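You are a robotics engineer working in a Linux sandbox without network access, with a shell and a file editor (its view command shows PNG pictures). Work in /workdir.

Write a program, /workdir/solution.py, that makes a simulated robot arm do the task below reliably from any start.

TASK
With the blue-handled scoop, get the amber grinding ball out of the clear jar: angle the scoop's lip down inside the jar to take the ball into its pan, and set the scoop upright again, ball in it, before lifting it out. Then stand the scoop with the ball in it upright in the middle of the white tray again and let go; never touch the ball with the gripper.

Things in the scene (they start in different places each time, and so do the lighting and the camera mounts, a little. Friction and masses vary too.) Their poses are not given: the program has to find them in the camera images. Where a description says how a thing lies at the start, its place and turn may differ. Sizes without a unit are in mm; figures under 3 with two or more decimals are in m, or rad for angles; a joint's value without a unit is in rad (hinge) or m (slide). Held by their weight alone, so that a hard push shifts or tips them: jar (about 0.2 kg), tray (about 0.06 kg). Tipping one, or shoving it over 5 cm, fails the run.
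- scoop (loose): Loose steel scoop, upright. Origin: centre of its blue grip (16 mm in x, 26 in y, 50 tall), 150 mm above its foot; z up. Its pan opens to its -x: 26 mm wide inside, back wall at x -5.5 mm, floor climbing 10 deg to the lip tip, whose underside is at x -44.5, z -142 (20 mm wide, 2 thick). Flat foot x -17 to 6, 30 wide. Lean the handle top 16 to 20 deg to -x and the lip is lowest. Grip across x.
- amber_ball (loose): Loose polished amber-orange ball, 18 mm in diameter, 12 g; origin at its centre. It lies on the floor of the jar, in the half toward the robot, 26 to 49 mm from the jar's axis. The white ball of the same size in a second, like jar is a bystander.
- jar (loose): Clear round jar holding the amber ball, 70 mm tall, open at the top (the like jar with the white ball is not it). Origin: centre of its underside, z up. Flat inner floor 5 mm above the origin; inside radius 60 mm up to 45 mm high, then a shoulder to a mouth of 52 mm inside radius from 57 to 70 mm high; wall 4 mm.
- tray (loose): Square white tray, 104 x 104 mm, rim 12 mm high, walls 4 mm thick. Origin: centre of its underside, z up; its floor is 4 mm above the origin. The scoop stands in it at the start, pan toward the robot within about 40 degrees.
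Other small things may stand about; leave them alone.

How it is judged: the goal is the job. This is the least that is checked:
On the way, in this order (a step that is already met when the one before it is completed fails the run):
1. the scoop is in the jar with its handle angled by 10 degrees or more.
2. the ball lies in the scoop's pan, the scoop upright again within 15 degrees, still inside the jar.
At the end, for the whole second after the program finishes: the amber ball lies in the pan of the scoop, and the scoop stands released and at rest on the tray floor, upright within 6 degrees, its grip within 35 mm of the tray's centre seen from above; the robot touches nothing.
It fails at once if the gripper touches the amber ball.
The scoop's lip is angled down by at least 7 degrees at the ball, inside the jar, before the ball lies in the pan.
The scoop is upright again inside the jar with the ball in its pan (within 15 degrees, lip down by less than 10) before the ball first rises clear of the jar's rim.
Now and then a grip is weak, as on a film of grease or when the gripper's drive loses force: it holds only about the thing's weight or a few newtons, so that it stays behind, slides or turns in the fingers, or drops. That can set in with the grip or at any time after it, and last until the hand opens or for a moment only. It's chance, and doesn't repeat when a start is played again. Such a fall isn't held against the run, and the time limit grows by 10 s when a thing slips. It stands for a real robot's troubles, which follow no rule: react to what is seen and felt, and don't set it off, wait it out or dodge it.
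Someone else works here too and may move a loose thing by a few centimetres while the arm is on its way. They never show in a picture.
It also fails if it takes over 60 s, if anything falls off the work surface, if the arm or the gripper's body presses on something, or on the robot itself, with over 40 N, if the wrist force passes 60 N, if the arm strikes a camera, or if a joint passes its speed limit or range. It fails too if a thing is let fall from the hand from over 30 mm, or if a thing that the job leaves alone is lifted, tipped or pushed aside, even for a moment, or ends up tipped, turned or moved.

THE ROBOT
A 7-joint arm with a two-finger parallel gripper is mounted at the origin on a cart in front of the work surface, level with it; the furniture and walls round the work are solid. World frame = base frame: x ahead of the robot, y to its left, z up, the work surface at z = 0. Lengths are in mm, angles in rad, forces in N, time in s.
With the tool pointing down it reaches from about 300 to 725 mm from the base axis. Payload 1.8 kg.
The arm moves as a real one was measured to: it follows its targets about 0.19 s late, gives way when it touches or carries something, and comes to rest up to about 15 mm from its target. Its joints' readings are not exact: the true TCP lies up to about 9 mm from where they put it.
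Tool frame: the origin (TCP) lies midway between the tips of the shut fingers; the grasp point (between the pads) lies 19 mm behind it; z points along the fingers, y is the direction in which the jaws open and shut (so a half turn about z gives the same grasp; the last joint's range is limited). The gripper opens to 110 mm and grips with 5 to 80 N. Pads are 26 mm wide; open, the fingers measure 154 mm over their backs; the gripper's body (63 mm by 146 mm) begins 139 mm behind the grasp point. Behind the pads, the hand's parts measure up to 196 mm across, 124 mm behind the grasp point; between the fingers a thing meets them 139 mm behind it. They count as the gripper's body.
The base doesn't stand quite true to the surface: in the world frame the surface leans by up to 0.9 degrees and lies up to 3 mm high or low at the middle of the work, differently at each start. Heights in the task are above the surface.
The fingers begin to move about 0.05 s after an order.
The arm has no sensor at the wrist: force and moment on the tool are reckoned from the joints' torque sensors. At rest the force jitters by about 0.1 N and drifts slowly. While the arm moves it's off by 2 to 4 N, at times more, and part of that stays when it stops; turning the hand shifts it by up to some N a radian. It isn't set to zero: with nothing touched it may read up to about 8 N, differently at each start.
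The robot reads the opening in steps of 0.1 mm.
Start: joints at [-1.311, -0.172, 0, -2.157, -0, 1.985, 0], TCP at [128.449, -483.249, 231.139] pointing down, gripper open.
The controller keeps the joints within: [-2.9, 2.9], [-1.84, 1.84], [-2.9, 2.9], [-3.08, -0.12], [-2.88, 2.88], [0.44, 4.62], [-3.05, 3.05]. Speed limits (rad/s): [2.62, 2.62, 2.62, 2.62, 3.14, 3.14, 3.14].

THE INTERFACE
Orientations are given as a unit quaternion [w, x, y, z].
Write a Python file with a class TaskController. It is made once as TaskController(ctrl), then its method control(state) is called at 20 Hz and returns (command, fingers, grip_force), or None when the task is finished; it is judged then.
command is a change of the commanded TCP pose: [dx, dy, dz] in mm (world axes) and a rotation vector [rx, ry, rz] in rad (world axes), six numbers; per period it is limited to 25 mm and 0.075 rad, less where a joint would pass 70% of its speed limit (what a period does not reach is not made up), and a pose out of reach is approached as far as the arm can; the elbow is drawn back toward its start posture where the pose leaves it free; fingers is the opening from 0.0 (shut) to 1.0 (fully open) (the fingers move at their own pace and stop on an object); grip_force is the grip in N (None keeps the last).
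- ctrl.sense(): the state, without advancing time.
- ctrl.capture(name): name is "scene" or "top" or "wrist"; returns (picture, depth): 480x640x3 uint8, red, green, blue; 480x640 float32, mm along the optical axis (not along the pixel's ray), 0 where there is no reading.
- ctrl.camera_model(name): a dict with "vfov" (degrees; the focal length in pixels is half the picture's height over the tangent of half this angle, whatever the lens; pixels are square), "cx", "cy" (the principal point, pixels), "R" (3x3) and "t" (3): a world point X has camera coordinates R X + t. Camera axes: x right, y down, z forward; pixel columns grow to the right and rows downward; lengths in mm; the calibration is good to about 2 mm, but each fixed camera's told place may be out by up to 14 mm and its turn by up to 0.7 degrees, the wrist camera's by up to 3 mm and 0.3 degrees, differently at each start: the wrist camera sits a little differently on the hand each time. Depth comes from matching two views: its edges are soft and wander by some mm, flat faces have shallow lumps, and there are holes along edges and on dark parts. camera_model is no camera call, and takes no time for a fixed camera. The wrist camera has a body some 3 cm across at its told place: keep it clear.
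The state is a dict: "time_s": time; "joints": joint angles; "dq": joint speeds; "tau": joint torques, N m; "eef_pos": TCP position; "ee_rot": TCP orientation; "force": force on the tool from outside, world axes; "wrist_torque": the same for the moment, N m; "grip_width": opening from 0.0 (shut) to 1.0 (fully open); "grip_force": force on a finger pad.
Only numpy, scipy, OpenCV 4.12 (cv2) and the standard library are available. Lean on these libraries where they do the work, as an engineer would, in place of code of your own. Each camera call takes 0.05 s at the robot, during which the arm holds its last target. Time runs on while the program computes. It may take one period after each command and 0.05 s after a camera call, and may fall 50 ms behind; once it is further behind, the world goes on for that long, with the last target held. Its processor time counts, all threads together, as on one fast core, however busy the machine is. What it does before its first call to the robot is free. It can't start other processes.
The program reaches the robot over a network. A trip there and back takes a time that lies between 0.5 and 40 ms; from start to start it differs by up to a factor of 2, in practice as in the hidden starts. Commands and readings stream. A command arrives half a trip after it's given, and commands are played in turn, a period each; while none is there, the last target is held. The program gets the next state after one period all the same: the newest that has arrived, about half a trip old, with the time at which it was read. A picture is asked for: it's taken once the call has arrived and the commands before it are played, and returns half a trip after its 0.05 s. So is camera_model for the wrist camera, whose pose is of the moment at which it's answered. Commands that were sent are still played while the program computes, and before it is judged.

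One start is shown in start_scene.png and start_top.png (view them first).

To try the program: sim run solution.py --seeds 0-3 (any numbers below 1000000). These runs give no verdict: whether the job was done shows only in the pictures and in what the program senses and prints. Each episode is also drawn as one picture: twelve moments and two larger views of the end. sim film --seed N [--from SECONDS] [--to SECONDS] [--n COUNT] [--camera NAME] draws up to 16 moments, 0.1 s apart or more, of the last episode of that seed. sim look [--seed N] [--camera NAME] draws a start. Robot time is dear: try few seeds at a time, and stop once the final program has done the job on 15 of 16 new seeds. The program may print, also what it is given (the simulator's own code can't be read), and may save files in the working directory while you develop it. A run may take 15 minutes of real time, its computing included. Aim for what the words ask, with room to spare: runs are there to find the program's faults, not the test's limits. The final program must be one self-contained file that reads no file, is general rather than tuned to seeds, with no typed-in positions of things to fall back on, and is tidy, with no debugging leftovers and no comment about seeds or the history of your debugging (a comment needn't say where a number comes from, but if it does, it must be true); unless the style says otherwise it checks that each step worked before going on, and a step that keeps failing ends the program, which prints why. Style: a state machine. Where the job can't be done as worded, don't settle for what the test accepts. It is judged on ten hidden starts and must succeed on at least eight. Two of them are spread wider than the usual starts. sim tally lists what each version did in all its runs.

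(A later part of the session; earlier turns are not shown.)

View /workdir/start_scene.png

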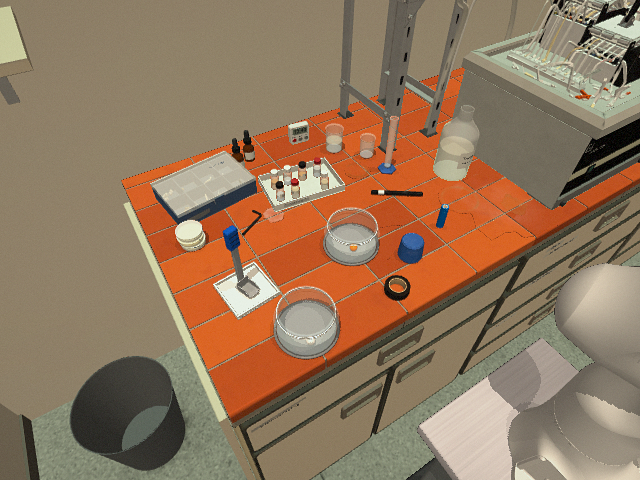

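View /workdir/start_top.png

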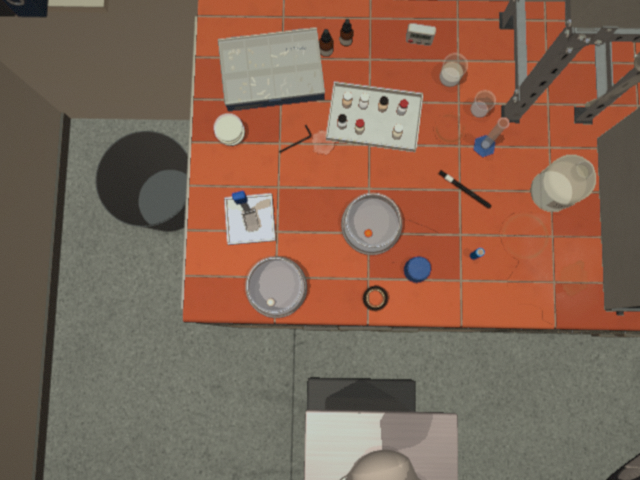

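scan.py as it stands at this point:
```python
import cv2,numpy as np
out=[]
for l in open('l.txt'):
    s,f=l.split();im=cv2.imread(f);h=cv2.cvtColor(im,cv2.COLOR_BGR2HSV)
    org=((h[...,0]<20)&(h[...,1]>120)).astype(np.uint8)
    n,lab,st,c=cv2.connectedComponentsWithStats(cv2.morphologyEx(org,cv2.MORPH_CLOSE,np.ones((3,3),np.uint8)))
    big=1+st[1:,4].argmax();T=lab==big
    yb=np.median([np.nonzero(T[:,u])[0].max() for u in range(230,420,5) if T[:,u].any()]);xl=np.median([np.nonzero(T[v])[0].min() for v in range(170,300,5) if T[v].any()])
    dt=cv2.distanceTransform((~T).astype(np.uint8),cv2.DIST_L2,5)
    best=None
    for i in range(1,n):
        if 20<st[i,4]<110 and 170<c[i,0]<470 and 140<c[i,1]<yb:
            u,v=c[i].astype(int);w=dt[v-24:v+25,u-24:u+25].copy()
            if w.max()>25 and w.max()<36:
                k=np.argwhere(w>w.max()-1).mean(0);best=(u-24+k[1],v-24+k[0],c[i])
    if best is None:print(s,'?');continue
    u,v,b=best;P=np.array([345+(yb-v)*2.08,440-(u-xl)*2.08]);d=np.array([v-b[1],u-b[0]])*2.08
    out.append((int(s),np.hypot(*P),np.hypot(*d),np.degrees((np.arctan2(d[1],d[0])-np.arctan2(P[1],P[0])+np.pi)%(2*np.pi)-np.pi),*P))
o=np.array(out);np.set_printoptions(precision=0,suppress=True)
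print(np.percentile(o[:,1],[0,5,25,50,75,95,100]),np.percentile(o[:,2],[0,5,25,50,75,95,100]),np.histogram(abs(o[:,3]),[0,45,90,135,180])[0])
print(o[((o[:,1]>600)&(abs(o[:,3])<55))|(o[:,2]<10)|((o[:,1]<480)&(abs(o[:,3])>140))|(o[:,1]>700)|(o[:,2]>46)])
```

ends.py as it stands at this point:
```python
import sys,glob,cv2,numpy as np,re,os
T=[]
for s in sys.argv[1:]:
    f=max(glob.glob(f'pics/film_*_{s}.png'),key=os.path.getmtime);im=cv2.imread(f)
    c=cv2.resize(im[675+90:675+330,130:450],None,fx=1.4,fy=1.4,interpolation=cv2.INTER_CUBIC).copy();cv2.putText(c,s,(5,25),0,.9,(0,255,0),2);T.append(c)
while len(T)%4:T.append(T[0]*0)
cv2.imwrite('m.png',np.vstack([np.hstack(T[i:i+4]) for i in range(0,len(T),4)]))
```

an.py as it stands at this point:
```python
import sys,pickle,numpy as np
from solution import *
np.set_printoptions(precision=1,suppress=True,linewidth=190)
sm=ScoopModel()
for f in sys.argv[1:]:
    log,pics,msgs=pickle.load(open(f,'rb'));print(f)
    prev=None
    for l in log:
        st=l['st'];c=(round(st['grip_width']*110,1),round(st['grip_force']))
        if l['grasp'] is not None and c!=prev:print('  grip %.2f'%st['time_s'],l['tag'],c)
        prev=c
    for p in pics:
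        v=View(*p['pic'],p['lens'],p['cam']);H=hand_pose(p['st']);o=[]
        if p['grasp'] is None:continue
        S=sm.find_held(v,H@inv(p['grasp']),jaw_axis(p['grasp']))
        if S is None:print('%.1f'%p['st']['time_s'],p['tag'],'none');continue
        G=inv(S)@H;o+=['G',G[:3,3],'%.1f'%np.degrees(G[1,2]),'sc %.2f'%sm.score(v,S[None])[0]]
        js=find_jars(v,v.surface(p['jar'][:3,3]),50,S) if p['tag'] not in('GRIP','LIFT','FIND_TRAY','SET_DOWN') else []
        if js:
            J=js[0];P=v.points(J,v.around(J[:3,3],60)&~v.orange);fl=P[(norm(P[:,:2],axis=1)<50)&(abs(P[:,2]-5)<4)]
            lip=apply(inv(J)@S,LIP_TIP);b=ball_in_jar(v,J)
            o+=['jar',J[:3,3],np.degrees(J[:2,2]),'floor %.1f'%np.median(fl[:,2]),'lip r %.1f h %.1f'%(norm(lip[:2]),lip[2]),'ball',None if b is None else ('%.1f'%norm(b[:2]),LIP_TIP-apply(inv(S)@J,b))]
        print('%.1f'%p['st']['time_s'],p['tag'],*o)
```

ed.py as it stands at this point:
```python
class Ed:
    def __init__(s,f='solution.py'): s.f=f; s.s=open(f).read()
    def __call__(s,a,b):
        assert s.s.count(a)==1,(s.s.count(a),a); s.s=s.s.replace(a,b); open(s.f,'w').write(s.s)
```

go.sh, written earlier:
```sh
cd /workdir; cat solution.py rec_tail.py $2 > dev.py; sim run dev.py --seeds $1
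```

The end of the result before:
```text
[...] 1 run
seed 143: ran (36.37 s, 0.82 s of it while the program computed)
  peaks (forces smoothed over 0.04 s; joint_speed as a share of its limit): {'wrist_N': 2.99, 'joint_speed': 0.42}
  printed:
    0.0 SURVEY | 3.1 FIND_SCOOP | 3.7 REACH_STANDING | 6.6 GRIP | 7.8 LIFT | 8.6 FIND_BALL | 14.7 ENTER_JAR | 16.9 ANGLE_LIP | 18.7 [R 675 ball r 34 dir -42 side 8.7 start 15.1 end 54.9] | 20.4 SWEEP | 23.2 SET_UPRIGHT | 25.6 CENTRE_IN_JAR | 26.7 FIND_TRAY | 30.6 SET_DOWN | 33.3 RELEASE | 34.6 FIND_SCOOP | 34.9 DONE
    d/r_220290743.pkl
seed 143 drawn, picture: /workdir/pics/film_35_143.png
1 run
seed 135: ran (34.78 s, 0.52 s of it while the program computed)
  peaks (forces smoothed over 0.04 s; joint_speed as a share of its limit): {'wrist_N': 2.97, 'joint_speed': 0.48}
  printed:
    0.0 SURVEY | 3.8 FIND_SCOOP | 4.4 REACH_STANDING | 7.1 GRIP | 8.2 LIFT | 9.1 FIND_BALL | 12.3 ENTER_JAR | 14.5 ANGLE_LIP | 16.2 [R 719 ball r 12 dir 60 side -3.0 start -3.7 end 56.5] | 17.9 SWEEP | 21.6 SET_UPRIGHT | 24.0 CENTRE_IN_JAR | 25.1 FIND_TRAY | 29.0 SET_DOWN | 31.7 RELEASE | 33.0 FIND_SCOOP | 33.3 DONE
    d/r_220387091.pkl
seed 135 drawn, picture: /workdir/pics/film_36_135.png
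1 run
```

```bash
cd /workdir && export OMP_NUM_THREADS=1 && python scan.py; python ends.py 114 102 125 143 135; python an.py d/r_220387091.pkl d/r_220290743.pkl | grep -E "pkl|ANGLE|SWEEP|CENTRE|grip"
```

View /workdir/m.png

```text
151 ?
[477. 490. 530. 590. 652. 714. 726.] [ 3.  6. 15. 25. 32. 38. 40.] [16 28 15 20]
[[ 100.  513.    5.   86.  473.  199.]
 [ 102.  658.   30.  -30.  618.  225.]
 [ 105.  706.   28.  154.  616.  344.]
 [ 114.  646.    3.   35.  586.  271.]
 [ 121.  618.    8. -173.  617.   23.]
 [ 122.  530.    5. -111.  447.  285.]
 [ 125.  713.   10.   21.  635.  325.]
 [ 129.  704.   30. -156.  612.  348.]
 [ 135.  721.   13.   48.  626.  357.]
 [ 141.  726.   31. -176.  631.  358.]
 [ 143.  683.   33.  -46.  600.  326.]
 [ 148.  679.   33.  -45.  569.  371.]
 [ 149.  712.   17. -104.  635.  323.]
 [ 152.  487.    8.   27.  465.  145.]
 [ 156.  695.   21.  -53.  599.  352.]
 [ 158.  720.   25. -132.  618.  370.]
 [ 162.  660.   34.  -41.  602.  272.]
 [ 163.  705.    7.  -57.  614.  347.]
 [ 165.  657.   15.   15.  626.  199.]
 [ 166.  635.    5.  102.  633.   59.]
 [ 168.  664.   12.   28.  607.  270.]
 [ 173.  715.   33. -139.  610.  372.]]
d/r_220387091.pkl
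16.2 ANGLE_LIP G [  1.2  -0.2 -25.7] -0.6 sc 0.87 jar [633.4 340.3   0.7] [-1.2  1.3] floor 5.4 lip r 8.3 h 28.3 ball ('11.7', array([21.3,  1.5,  7.9]))
20.0 SWEEP G [  1.2  -0.2 -25.6] -0.4 sc 0.87 jar [632.6 342.1   1.1] [-1.2  1.2] floor 5.3 lip r 36.6 h 5.0 ball ('41.9', array([  2.2,   0.5, -10.3]))
21.6 SWEEP G [  1.2  -0.2 -25.6] -0.6 sc 0.79 jar [632.3 342.4   1.4] [-1.3  1.2] floor 5.3 lip r 56.1 h 5.3 ball ('50.4', array([-8.2, -0.8, -6.4]))
25.1 CENTRE_IN_JAR G [  1.2  -0.  -25.6] -0.5 sc 0.84 jar [632.4 340.4  -0.9] [-0.9  1.5] floor 5.3 lip r 29.3 h 40.5 ball ('7.9', array([-26.7,   6.9,  26.3]))
d/r_220290743.pkl
  grip 7.67 LIFT (14.4, 29)
  grip 7.83 LIFT (14.5, 26)
  grip 7.88 LIFT (14.6, 26)
  grip 7.97 LIFT (14.5, 26)
  grip 8.07 LIFT (14.6, 26)
18.7 ANGLE_LIP G [  0.4   1.8 -24.8] 0.1 sc 0.91 jar [608.1 294.2   3.4] [-1.2  0.4] floor 5.5 lip r 23.4 h 32.5 ball ('33.6', array([19.5, -6.4, 13. ]))
21.7 SWEEP G [  0.4   1.9 -24.7] 0.1 sc 0.85 jar [608.2 294.5   2.8] [-1.1  0.4] floor 5.4 lip r 39.6 h 5.7 ball ('48.0', array([  5.4,   0.7, -10.6]))
23.2 SWEEP G [  0.4   2.  -24.5] 0.4 sc 0.73 jar [610.5 292.5   2.5] [-1.1  0.4] floor 5.4 lip r 53.0 h 6.0 ball ('47.6', array([-7.7, -0.4, -5.9]))
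26.7 CENTRE_IN_JAR G [  0.4   1.5 -24.6] -0.6 sc 0.82 jar [610.7 297.2   5.2] [-1.3  0. ] floor 5.4 lip r 29.5 h 34.7 ball ('11.3', array([-30.4,  -2. ,  20.7]))
```

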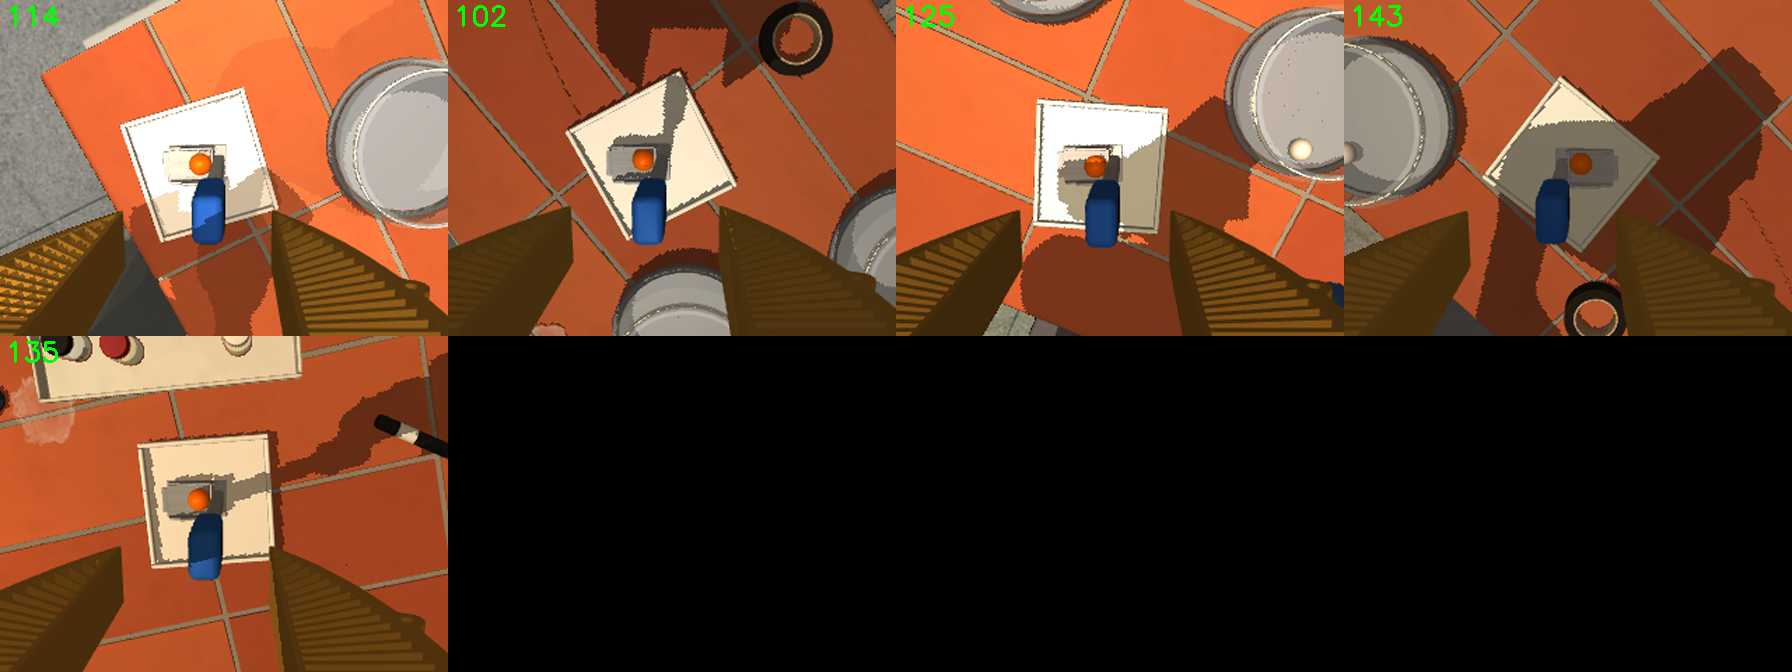

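```bash
cd /workdir && export OMP_NUM_THREADS=1 && cat > force_tail.py <<'EOF'
_ir=Stroke.in_reach
Stroke.in_reach=lambda s,g: abs(wrap(s.heading-bearing(s.frame[:3,3])))>np.radians(100) and _ir(s,g)
EOF
bash go.sh 148 force_tail.py; bash go.sh 141
```

```text
seed 148: ran (44.53 s, 0.71 s of it while the program computed)
  peaks (forces smoothed over 0.04 s; joint_speed as a share of its limit): {'wrist_N': 2.87, 'joint_speed': 0.39}
  printed:
    0.0 SURVEY | 3.4 FIND_SCOOP | 4.0 REACH_STANDING | 10.1 GRIP | 11.3 LIFT | 12.1 FIND_BALL | 18.2 ENTER_JAR | 19.5 [herd r 35 dir -41 swing -60 side 23 -> r 51 dir -119] | 20.3 HERD_BALL | 25.1 ANGLE_LIP | 27.1 [R 668 ball r 49 dir -121 side 0.0 start 12.0 end 57.1] | 28.7 SWEEP | 31.6 SET_UPRIGHT | 34.0 CENTRE_IN_JAR | 35.2 FIND_TRAY | 39.1 SET_DOWN | 41.5 RELEASE | 42.7 FIND_SCOOP | 43.1 DONE
    d/r_220512801.pkl
seed 148 drawn, picture: /workdir/pics/film_37_148.png
1 run
seed 141: ran (32.62 s, 0.6 s of it while the program computed)
  peaks (forces smoothed over 0.04 s; joint_speed as a share of its limit): {'wrist_N': 2.75, 'joint_speed': 0.46}
  printed:
    0.0 SURVEY | 3.2 FIND_SCOOP | 3.9 REACH_STANDING | 6.6 GRIP | 7.7 LIFT | 8.6 FIND_BALL | 11.2 ENTER_JAR | 13.4 ANGLE_LIP | 15.1 [R 712 ball r 30 dir -176 side -0.0 start 12.0 end 57.1] | 16.8 SWEEP | 19.6 SET_UPRIGHT | 22.1 CENTRE_IN_JAR | 23.2 FIND_TRAY | 26.9 SET_DOWN | 29.4 RELEASE | 30.5 FIND_SCOOP | 31.1 DONE
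    d/r_220603635.pkl
seed 141 drawn, picture: /workdir/pics/film_38_141.png
1 run
```

```bash
cd /workdir && export OMP_NUM_THREADS=1 && python -m pyflakes solution.py 2>&1 | head; awk 'length>120{print FILENAME": "FNR": "length}' solution.py; python - <<'EOF'
import re,collections
s=open('solution.py').read()
c=collections.Counter(re.findall(r'[A-Za-z_]\w+',s))
names=set(re.findall(r'(?:def|class) (\w+)',s))|set(re.findall(r'\b[A-Z_]{3,}\b',s))|set(re.findall(r'self\.(\w+)',s))
print([n for n in names if c[n]<2])
EOF
grep -n -i -E "seed|debug|pickle|open\(|TODO" solution.py; sed -n '/^# -* planning/,/^def stand_in_jar/p' solution.py; wc -l solution.py
```

```text
['y', 'lift', 'release', 'reach_fallen', 'reach_standing', 'find_ball', 'centre_in_jar', 'survey', 'sweep', 'back_off', 'control', 'MORPH_OPEN', 'x', 'BORDER_CONSTANT', 'enter_jar', 'angle_lip', 'TaskController', 'set_upright', 'find_scoop', 'herd_ball', 'set_down']
# ---------------------------------------------------------------- planning

LIP, FOOT = pose(pos=LIP_TIP), pose(pos=Z * FOOT_Z)
LEAN = np.radians(18.5)
OVER_BALL = 29.0  # height of the lip in the jar's frame at which the leaning scoop clears the ball
OVER_FOOT = 37.0  # the same for the upright scoop, whose foot is lowest
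HOVER = 66.0      # how far back from a grasp the fingertips are well clear of the grip
# The hand in the scoop's frame for the two working grasps: across its x, fingertips at the grip's lower end.
GRASPS = [pose(axes(-Z, side * Y), Z * -26) for side in (1, -1)]


def jaw_axis(grasp):
    """The number of the scoop's axis across which a grasp closes."""
    return int(abs(grasp[:2, 1]).argmax())


def fit_for_work(grasp):
    """Whether a grasp is near enough to a working one to scoop with."""
    return (jaw_axis(grasp) == 0 and angle_between(grasp[:3, 2], -Z) < np.radians(12)
            and grasp[2, 3] < -8 and abs(grasp[1, 3]) < 11)


class Stroke:
    """A straight run of the lip over the jar's floor, through the ball, to the wall."""

    def __init__(self, jar, ball, heading):
        self.heading = heading
        self.frame = jar @ pose(turn(Z * (heading + np.pi)))
        along, self.side = turn(Z * -heading)[:2] @ ball
        rearmost = SCOOP_LENGTH - self.half_chord(JAR_RADIUS - 2.5, PAN_HALF)
        self.start = max(rearmost, min(along - BALL_RADIUS - 6, rearmost + 17))
        self.pinch = self.half_chord(JAR_RADIUS - BALL_RADIUS, 0) - 6  # the ball is caught between lip and wall
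        self.end = min(self.half_chord(JAR_RADIUS - 2, LIP_HALF),
                       self.half_chord(JAR_RADIUS - 2, PAN_HALF) + 3.5)
        self.gap = along - BALL_RADIUS - self.start  # between the ball and the lip as it comes down

    def half_chord(self, radius, half_width):
        return np.sqrt(max(radius ** 2 - (abs(self.side) + half_width) ** 2, 0))

    def scoop(self, along, height, lean, side=None):
        """The scoop's pose with its lip's tip at the given place on the stroke."""
        side = self.side if side is None else side
        return self.frame @ pose(turn(-Y * lean), (-along, -side, height)) @ inv(LIP)

    def centred(self, height):
        """The scoop's pose upright in the middle of the jar, its lip at the given height."""
        return self.scoop(SCOOP_LENGTH / 2, height, 0, side=0)

    def in_reach(self, grasp):
        poses = (self.scoop(self.end, JAR_FLOOR, LEAN), self.scoop(self.start, OVER_BALL, LEAN),
                 self.centred(JAR_HEIGHT + 35))
        return all(reachable(scoop @ grasp) for scoop in poses)


class Herding:
    """A swing of the upright scoop about the jar's axis, in which its side rolls the ball round.

    It serves a ball that lies where no stroke can take it: in the very middle, or beyond the arm's reach.
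    """

    BESIDE = PAN_HALF + BALL_RADIUS  # from the scoop's middle line to a ball that touches its side
    HEIGHT = JAR_FLOOR + 11          # of the lip; the foot just clears the floor

    def __init__(self, jar, ball, heading, way, angle):
        self.jar, self.heading, self.swing = jar, heading, way * angle
        along, aside = turn(Z * -heading)[:2] @ ball
        self.side = aside - way * (self.BESIDE + 5)
        self.fits = -31 < way * self.side < 2 and -4 < along < self.stroke(0).end - 10
        # The ball rolls outward along the side until it meets the wall.
        along = min(along + self.BESIDE * angle, np.sqrt((JAR_RADIUS - BALL_RADIUS) ** 2 - self.BESIDE ** 2))
        self.outcome = turn(Z * (heading + self.swing)) @ (along, way * self.BESIDE, 0)

    def stroke(self, share):
        """The line on which the scoop lies after a share of the swing."""
        heading = self.heading + self.swing * share
        return Stroke(self.jar, turn(Z * heading)[:, 1] * self.side * (1 - share), heading)

    def scoop(self, share, height=HEIGHT):
        stroke = self.stroke(share)
        return stroke.scoop(stroke.end - 3, height, 0)

    def in_reach(self, grasp):
        hands = [self.scoop(share, OVER_FOOT) @ grasp for share in (0, 0.5, 1)]
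        unwound = abs(wrist_turn(hands[2]) - wrist_turn(hands[0])) < np.pi
        return unwound and all(map(reachable, hands + [self.stroke(0).centred(JAR_HEIGHT + 35) @ grasp]))


def heading_in_jar(jar, scoop):
    """The bearing, in the jar's frame, in which the righted scoop's pan points."""
    return bearing(-jar[:3, :3].T @ righted(scoop[:3, :3], jar[:3, 2])[:, 0])


def plan_stroke(jar, ball, scoop, grasp, least_gap, most_side):
    """The stroke nearest to the jar's radius through the ball that the arm can make, or None."""
    present = heading_in_jar(jar, scoop)
    strokes = [Stroke(jar, ball, bearing(ball) + swerve) for swerve in np.radians(np.arange(-60, 61, 5))]
    strokes = [stroke for stroke in strokes if stroke.gap > least_gap and abs(stroke.side) < most_side]
    strokes.sort(key=lambda stroke: abs(stroke.side) + 6 * abs(wrap(stroke.heading - present)))
    return next((stroke for stroke in strokes if stroke.in_reach(grasp)), None)


def plan_herding(jar, ball, scoop, grasp):
    """The herding with the least turning that leaves the ball well within a stroke's reach, or None."""
    step = np.radians(15)
    headings = step * np.arange(24)
    in_reach = [Stroke(jar, np.zeros(3), heading).in_reach(grasp) for heading in headings]
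    well_in_reach = ndimage.minimum_filter1d(in_reach, 3, mode="wrap")
    present = heading_in_jar(jar, scoop)
    options = []
    for heading, way in product(headings, (1, -1)):
        if Herding(jar, ball, heading, way, 0).fits:
            plans = (Herding(jar, ball, heading, way, angle) for angle in headings[:11])
            options += [plan for plan in plans if well_in_reach[round(bearing(plan.outcome) / step)]][:1]
    options.sort(key=lambda plan: 3 * abs(plan.swing) + abs(wrap(plan.heading - present)))
    return next((plan for plan in options if plan.in_reach(grasp)), None)


def centred_in_jar(jar, scoop, height):
    """The scoop's pose righted and moved to the middle of the jar, its lip at the given height."""
    return Stroke(jar, np.zeros(3), heading_in_jar(jar, scoop)).centred(height)


def stand_in_jar(jar, scoop, ball):
1365 solution.py
```

```bash
cd /workdir && export OMP_NUM_THREADS=1 && sed -i 's/OVER_FOOT/UPRIGHT_OVER_BALL/g' solution.py && python - <<'EOF'
from ed import Ed
r=Ed()
r("OVER_BALL = 29.0  # height of the lip in the jar's frame at which the leaning scoop clears the ball\nUPRIGHT_OVER_BALL = 37.0  # the same for the upright scoop, whose foot is lowest\nHOVER = 66.0      #",
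  "# Heights of the lip in the jar's frame at which the leaning and the upright scoop clear the ball.\nOVER_BALL, UPRIGHT_OVER_BALL = 29.0, 37.0\nHOVER = 66.0  #")
EOF
awk 'length>120' solution.py; cat > fmt.py <<'EOF'
import sys,re
for l in sys.stdin:
    m=re.match(r'\s+([\d.]+) s  (.*)',l)
    print(f'{m[1]} {m[2]} |',end=' ') if m else print(('\n' if 'drawn' in l else '')+l.rstrip())
EOF
sim run solution.py --seeds 3000-3003 | python fmt.py
```

```text
seed 3000: ran (38.33 s, 0.4 s of it while the program computed)
  peaks (forces smoothed over 0.04 s; joint_speed as a share of its limit): {'wrist_N': 2.41, 'joint_speed': 0.43}
  printed:
0.0 SURVEY | 3.5 FIND_SCOOP | 4.2 REACH_STANDING | 6.9 GRIP | 8.0 LIFT | 8.8 FIND_BALL | 12.3 ENTER_JAR | 14.7 HERD_BALL | 17.9 ANGLE_LIP | 22.8 SWEEP | 25.9 SET_UPRIGHT | 28.2 CENTRE_IN_JAR | 29.2 FIND_TRAY | 32.7 SET_DOWN | 35.4 RELEASE | 36.6 FIND_SCOOP | 36.9 DONE | seed 3001: ran (34.27 s, 0.32 s of it while the program computed)
  peaks (forces smoothed over 0.04 s; joint_speed as a share of its limit): {'wrist_N': 2.5, 'joint_speed': 0.29}
  printed:
0.0 SURVEY | 3.6 FIND_SCOOP | 4.2 REACH_STANDING | 6.8 GRIP | 7.6 LIFT | 8.5 FIND_BALL | 12.1 ENTER_JAR | 14.2 ANGLE_LIP | 18.4 SWEEP | 21.3 SET_UPRIGHT | 23.7 CENTRE_IN_JAR | 24.8 FIND_TRAY | 28.7 SET_DOWN | 31.2 RELEASE | 32.3 FIND_SCOOP | 32.9 DONE | seed 3002: ran (32.85 s, 0.26 s of it while the program computed)
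  peaks (forces smoothed over 0.04 s; joint_speed as a share of its limit): {'wrist_N': 2.89, 'joint_speed': 0.35}
  printed:
0.0 SURVEY | 3.2 FIND_SCOOP | 3.8 REACH_STANDING | 6.4 GRIP | 7.5 LIFT | 8.4 FIND_BALL | 11.2 ENTER_JAR | 13.2 ANGLE_LIP | 16.6 SWEEP | 19.7 SET_UPRIGHT | 22.1 CENTRE_IN_JAR | 23.3 FIND_TRAY | 27.1 SET_DOWN | 29.8 RELEASE | 31.0 FIND_SCOOP | 31.4 DONE | seed 3003: ran (35.05 s, 0.51 s of it while the program computed)
  peaks (forces smoothed over 0.04 s; joint_speed as a share of its limit): {'wrist_N': 2.86, 'joint_speed': 0.39}
  printed:
0.0 SURVEY | 3.2 FIND_SCOOP | 3.8 REACH_STANDING | 7.1 GRIP | 8.3 LIFT | 9.1 FIND_BALL | 13.5 ENTER_JAR | 15.8 ANGLE_LIP | 19.1 SWEEP | 22.1 SET_UPRIGHT | 24.5 CENTRE_IN_JAR | 25.6 FIND_TRAY | 29.4 SET_DOWN | 32.1 RELEASE | 33.3 FIND_SCOOP | 33.6 DONE | 
seed 3000 drawn, picture: /workdir/pics/film_42_3000.png

seed 3001 drawn, picture: /workdir/pics/film_42_3001.png

seed 3002 drawn, picture: /workdir/pics/film_42_3002.png

seed 3003 drawn, picture: /workdir/pics/film_42_3003.png
4 run
```

```bash
cd /workdir && export OMP_NUM_THREADS=1 && sim run solution.py --seeds 3004-3007 | python fmt.py | grep -v -e drawn -e '^$' -e printed; python ends.py 3000 3001 3002 3003 3004 3005 3006 3007
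```

View /workdir/m.png

```text
seed 3004: ran (37.71 s, 0.62 s of it while the program computed)
  peaks (forces smoothed over 0.04 s; joint_speed as a share of its limit): {'wrist_N': 3.38, 'joint_speed': 0.39}
0.0 SURVEY | 3.1 FIND_SCOOP | 3.7 REACH_STANDING | 6.4 GRIP | 7.6 LIFT | 8.4 FIND_BALL | 11.3 ENTER_JAR | 13.7 HERD_BALL | 17.0 ANGLE_LIP | 21.4 SWEEP | 24.5 SET_UPRIGHT | 26.9 CENTRE_IN_JAR | 28.1 FIND_TRAY | 31.9 SET_DOWN | 34.6 RELEASE | 35.8 FIND_SCOOP | 36.3 DONE | seed 3005: ran (33.88 s, 0.31 s of it while the program computed)
  peaks (forces smoothed over 0.04 s; joint_speed as a share of its limit): {'wrist_N': 2.76, 'joint_speed': 0.39}
0.0 SURVEY | 3.6 FIND_SCOOP | 4.2 REACH_STANDING | 6.9 GRIP | 7.9 LIFT | 8.7 FIND_BALL | 11.8 ENTER_JAR | 14.0 ANGLE_LIP | 17.2 SWEEP | 20.2 SET_UPRIGHT | 22.6 CENTRE_IN_JAR | 23.8 FIND_TRAY | 28.1 SET_DOWN | 30.7 RELEASE | 31.9 FIND_SCOOP | 32.5 DONE | seed 3006: ran (32.83 s, 0.34 s of it while the program computed)
  peaks (forces smoothed over 0.04 s; joint_speed as a share of its limit): {'wrist_N': 2.49, 'joint_speed': 0.48}
0.0 SURVEY | 3.4 FIND_SCOOP | 4.0 REACH_STANDING | 6.6 GRIP | 7.8 LIFT | 8.6 FIND_BALL | 11.5 ENTER_JAR | 13.6 ANGLE_LIP | 17.0 SWEEP | 19.8 SET_UPRIGHT | 22.3 CENTRE_IN_JAR | 23.3 FIND_TRAY | 27.0 SET_DOWN | 29.7 RELEASE | 31.0 FIND_SCOOP | 31.4 DONE | seed 3007: ran (33.4 s, 0.26 s of it while the program computed)
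  peaks (forces smoothed over 0.04 s; joint_speed as a share of its limit): {'wrist_N': 3.15, 'joint_speed': 0.44}
0.0 SURVEY | 3.8 FIND_SCOOP | 4.4 REACH_STANDING | 7.0 GRIP | 8.2 LIFT | 9.0 FIND_BALL | 11.8 ENTER_JAR | 13.8 ANGLE_LIP | 17.1 SWEEP | 20.3 SET_UPRIGHT | 22.7 CENTRE_IN_JAR | 23.9 FIND_TRAY | 27.6 SET_DOWN | 30.3 RELEASE | 31.5 FIND_SCOOP | 32.0 DONE | 
4 run
```

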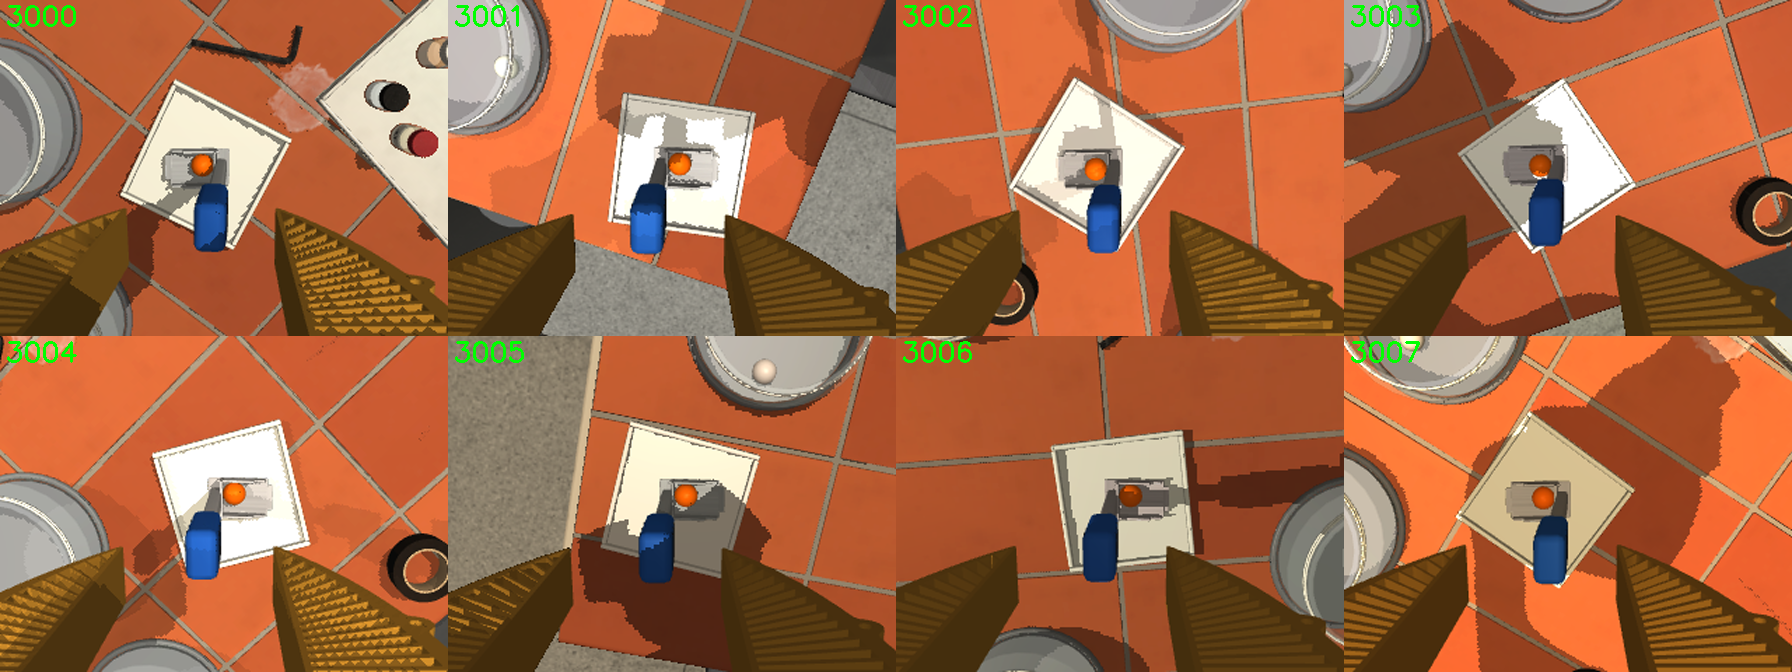

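```bash
cd /workdir && export OMP_NUM_THREADS=1 && sim run solution.py --seeds 3008-3011 | python fmt.py | grep -v -e drawn -e '^$' -e printed
```

```text
seed 3008: ran (34.36 s, 0.42 s of it while the program computed)
  peaks (forces smoothed over 0.04 s; joint_speed as a share of its limit): {'wrist_N': 2.5, 'joint_speed': 0.5}
0.0 SURVEY | 3.7 FIND_SCOOP | 4.3 REACH_STANDING | 7.0 GRIP | 8.2 LIFT | 9.0 FIND_BALL | 12.4 ENTER_JAR | 14.5 ANGLE_LIP | 17.8 SWEEP | 21.1 SET_UPRIGHT | 23.5 CENTRE_IN_JAR | 24.6 FIND_TRAY | 28.7 SET_DOWN | 31.3 RELEASE | 32.5 FIND_SCOOP | 33.0 DONE | seed 3009: ran (34.92 s, 0.33 s of it while the program computed)
  peaks (forces smoothed over 0.04 s; joint_speed as a share of its limit): {'wrist_N': 3.04, 'joint_speed': 0.44}
0.0 SURVEY | 3.6 FIND_SCOOP | 4.2 REACH_STANDING | 7.1 GRIP | 8.1 the pads hardly press | 8.3 GRIP | 9.5 LIFT | 10.3 FIND_BALL | 13.9 ENTER_JAR | 15.8 ANGLE_LIP | 19.2 SWEEP | 22.1 SET_UPRIGHT | 24.5 CENTRE_IN_JAR | 25.7 FIND_TRAY | 29.3 SET_DOWN | 31.9 RELEASE | 33.2 FIND_SCOOP | 33.5 DONE | seed 3010: ran (36.74 s, 0.29 s of it while the program computed)
  peaks (forces smoothed over 0.04 s; joint_speed as a share of its limit): {'wrist_N': 2.77, 'joint_speed': 0.42}
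0.0 SURVEY | 4.6 FIND_SCOOP | 5.1 REACH_STANDING | 7.9 GRIP | 8.9 the pads hardly press | 9.1 GRIP | 10.2 LIFT | 11.0 FIND_BALL | 15.7 ENTER_JAR | 17.8 ANGLE_LIP | 21.1 SWEEP | 24.2 SET_UPRIGHT | 26.6 CENTRE_IN_JAR | 27.8 FIND_TRAY | 31.0 SET_DOWN | 33.7 RELEASE | 35.0 FIND_SCOOP | 35.3 DONE | seed 3011: ran (33.35 s, 0.36 s of it while the program computed)
  peaks (forces smoothed over 0.04 s; joint_speed as a share of its limit): {'wrist_N': 3.3, 'joint_speed': 0.25}
0.0 SURVEY | 3.4 FIND_SCOOP | 4.0 REACH_STANDING | 6.7 GRIP | 7.9 LIFT | 8.7 FIND_BALL | 11.6 ENTER_JAR | 13.7 ANGLE_LIP | 17.2 SWEEP | 20.1 SET_UPRIGHT | 22.5 CENTRE_IN_JAR | 23.7 FIND_TRAY | 27.4 SET_DOWN | 30.2 RELEASE | 31.4 FIND_SCOOP | 31.9 DONE | 
4 run
```

```bash
cd /workdir && export OMP_NUM_THREADS=1 && sim run solution.py --seeds 3012-3015 | python fmt.py | grep -v -e drawn -e '^$' -e printed; python ends.py 3008 3009 3010 3011 3012 3013 3014 3015; sim tally | tail -8
```

View /workdir/m.png

```text
seed 3012: ran (33.26 s, 0.29 s of it while the program computed)
  peaks (forces smoothed over 0.04 s; joint_speed as a share of its limit): {'wrist_N': 3.1, 'joint_speed': 0.5}
0.0 SURVEY | 3.3 FIND_SCOOP | 3.9 REACH_STANDING | 6.7 GRIP | 7.8 LIFT | 8.6 FIND_BALL | 11.9 ENTER_JAR | 14.0 ANGLE_LIP | 17.3 SWEEP | 20.3 SET_UPRIGHT | 22.7 CENTRE_IN_JAR | 23.6 FIND_TRAY | 27.6 SET_DOWN | 30.2 RELEASE | 31.4 FIND_SCOOP | 31.8 DONE | seed 3013: ran (37.28 s, 0.33 s of it while the program computed)
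  peaks (forces smoothed over 0.04 s; joint_speed as a share of its limit): {'wrist_N': 2.41, 'joint_speed': 0.36}
0.0 SURVEY | 5.9 FIND_SCOOP | 6.4 REACH_STANDING | 9.1 GRIP | 10.3 LIFT | 11.1 FIND_BALL | 15.8 ENTER_JAR | 17.8 ANGLE_LIP | 21.2 SWEEP | 24.4 SET_UPRIGHT | 26.8 CENTRE_IN_JAR | 27.9 FIND_TRAY | 31.6 SET_DOWN | 34.2 RELEASE | 35.5 FIND_SCOOP | 35.9 DONE | seed 3014: ran (33.72 s, 0.33 s of it while the program computed)
  peaks (forces smoothed over 0.04 s; joint_speed as a share of its limit): {'wrist_N': 2.69, 'joint_speed': 0.36}
0.0 SURVEY | 3.1 FIND_SCOOP | 3.8 REACH_STANDING | 6.5 GRIP | 7.6 LIFT | 8.5 FIND_BALL | 12.7 ENTER_JAR | 14.6 ANGLE_LIP | 18.1 SWEEP | 20.9 SET_UPRIGHT | 23.4 CENTRE_IN_JAR | 24.6 FIND_TRAY | 28.1 SET_DOWN | 30.7 RELEASE | 32.0 FIND_SCOOP | 32.3 DONE | seed 3015: ran (32.85 s, 0.28 s of it while the program computed)
  peaks (forces smoothed over 0.04 s; joint_speed as a share of its limit): {'wrist_N': 2.38, 'joint_speed': 0.24}
0.0 SURVEY | 3.8 FIND_SCOOP | 4.4 REACH_STANDING | 7.1 GRIP | 8.2 LIFT | 9.1 FIND_BALL | 11.3 ENTER_JAR | 13.3 ANGLE_LIP | 17.3 SWEEP | 20.2 SET_UPRIGHT | 22.6 CENTRE_IN_JAR | 23.8 FIND_TRAY | 27.2 SET_DOWN | 29.8 RELEASE | 31.1 FIND_SCOOP | 31.4 DONE | 
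4 run
version 16, dev_lay.py: 1 runs, on seeds 13; peak wrist force 3 N, highest fall 1 mm, largest shift of a thing to be left alone 0 mm
version 17, dev_lay.py: 1 runs, on seeds 10; peak wrist force 3 N, highest fall 86 mm, largest shift of a thing to be left alone 0 mm
version 18, dev_lay.py: 1 runs, on seeds 10; peak wrist force 6 N, highest fall 85 mm, largest shift of a thing to be left alone 0 mm
version 19, dev.py: 8 runs, on seeds 20-27; peak wrist force 3 N, highest fall 1 mm, largest shift of a thing to be left alone 0 mm
version 20, dev.py: 2 runs, on seeds 102,114; peak wrist force 3 N, highest fall 1 mm, largest shift of a thing to be left alone 0 mm
version 21, dev.py: 4 runs, on seeds 125,135,141,143; peak wrist force 3 N, highest fall 1 mm, largest shift of a thing to be left alone 0 mm
version 22, dev.py: 1 runs, on seeds 148; peak wrist force 3 N, highest fall 1 mm, largest shift of a thing to be left alone 0 mm
version 23, solution.py as it stands: 16 runs, on seeds 3000-3015; peak wrist force 3 N, highest fall 1 mm, largest shift of a thing to be left alone 0 mm
```

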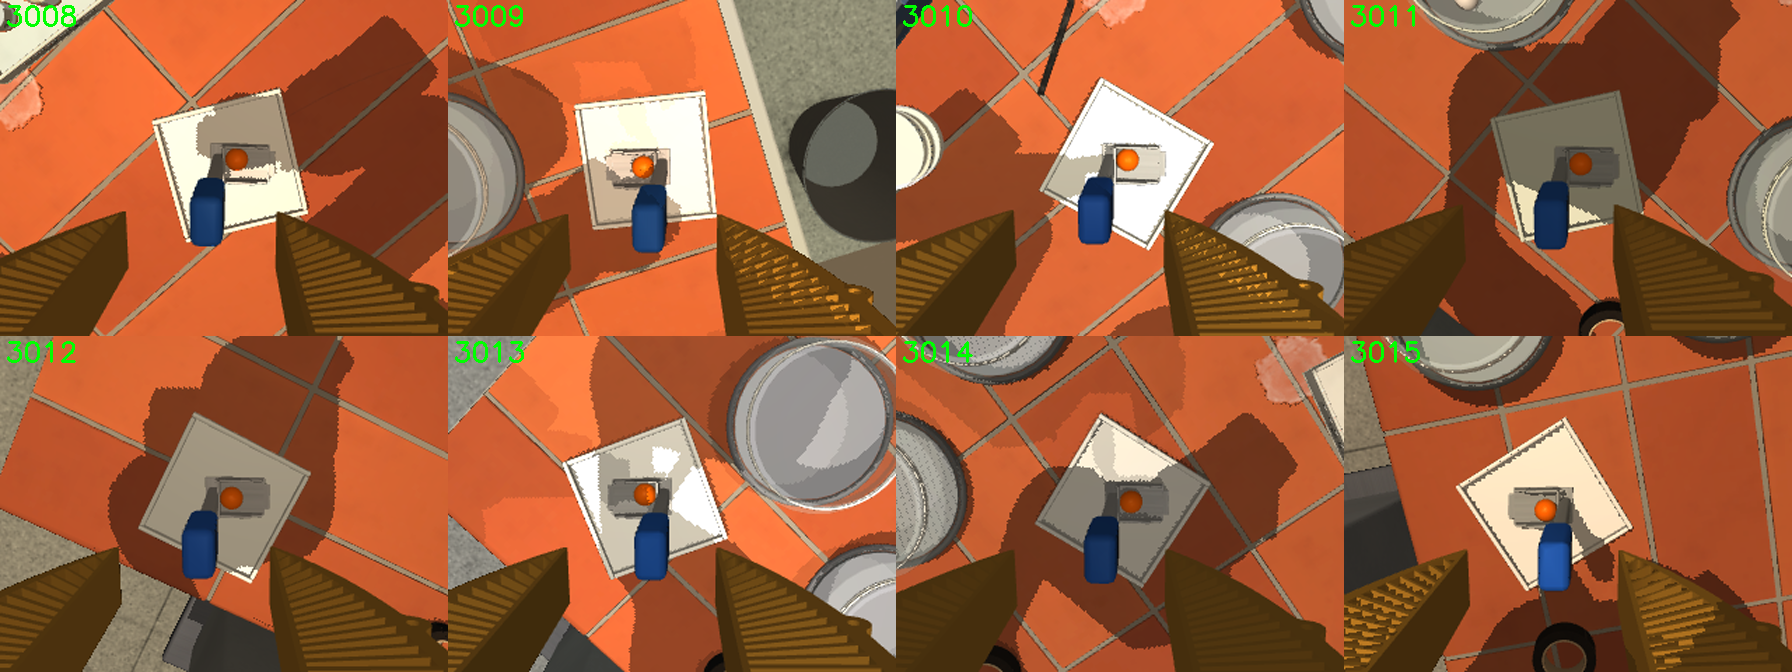

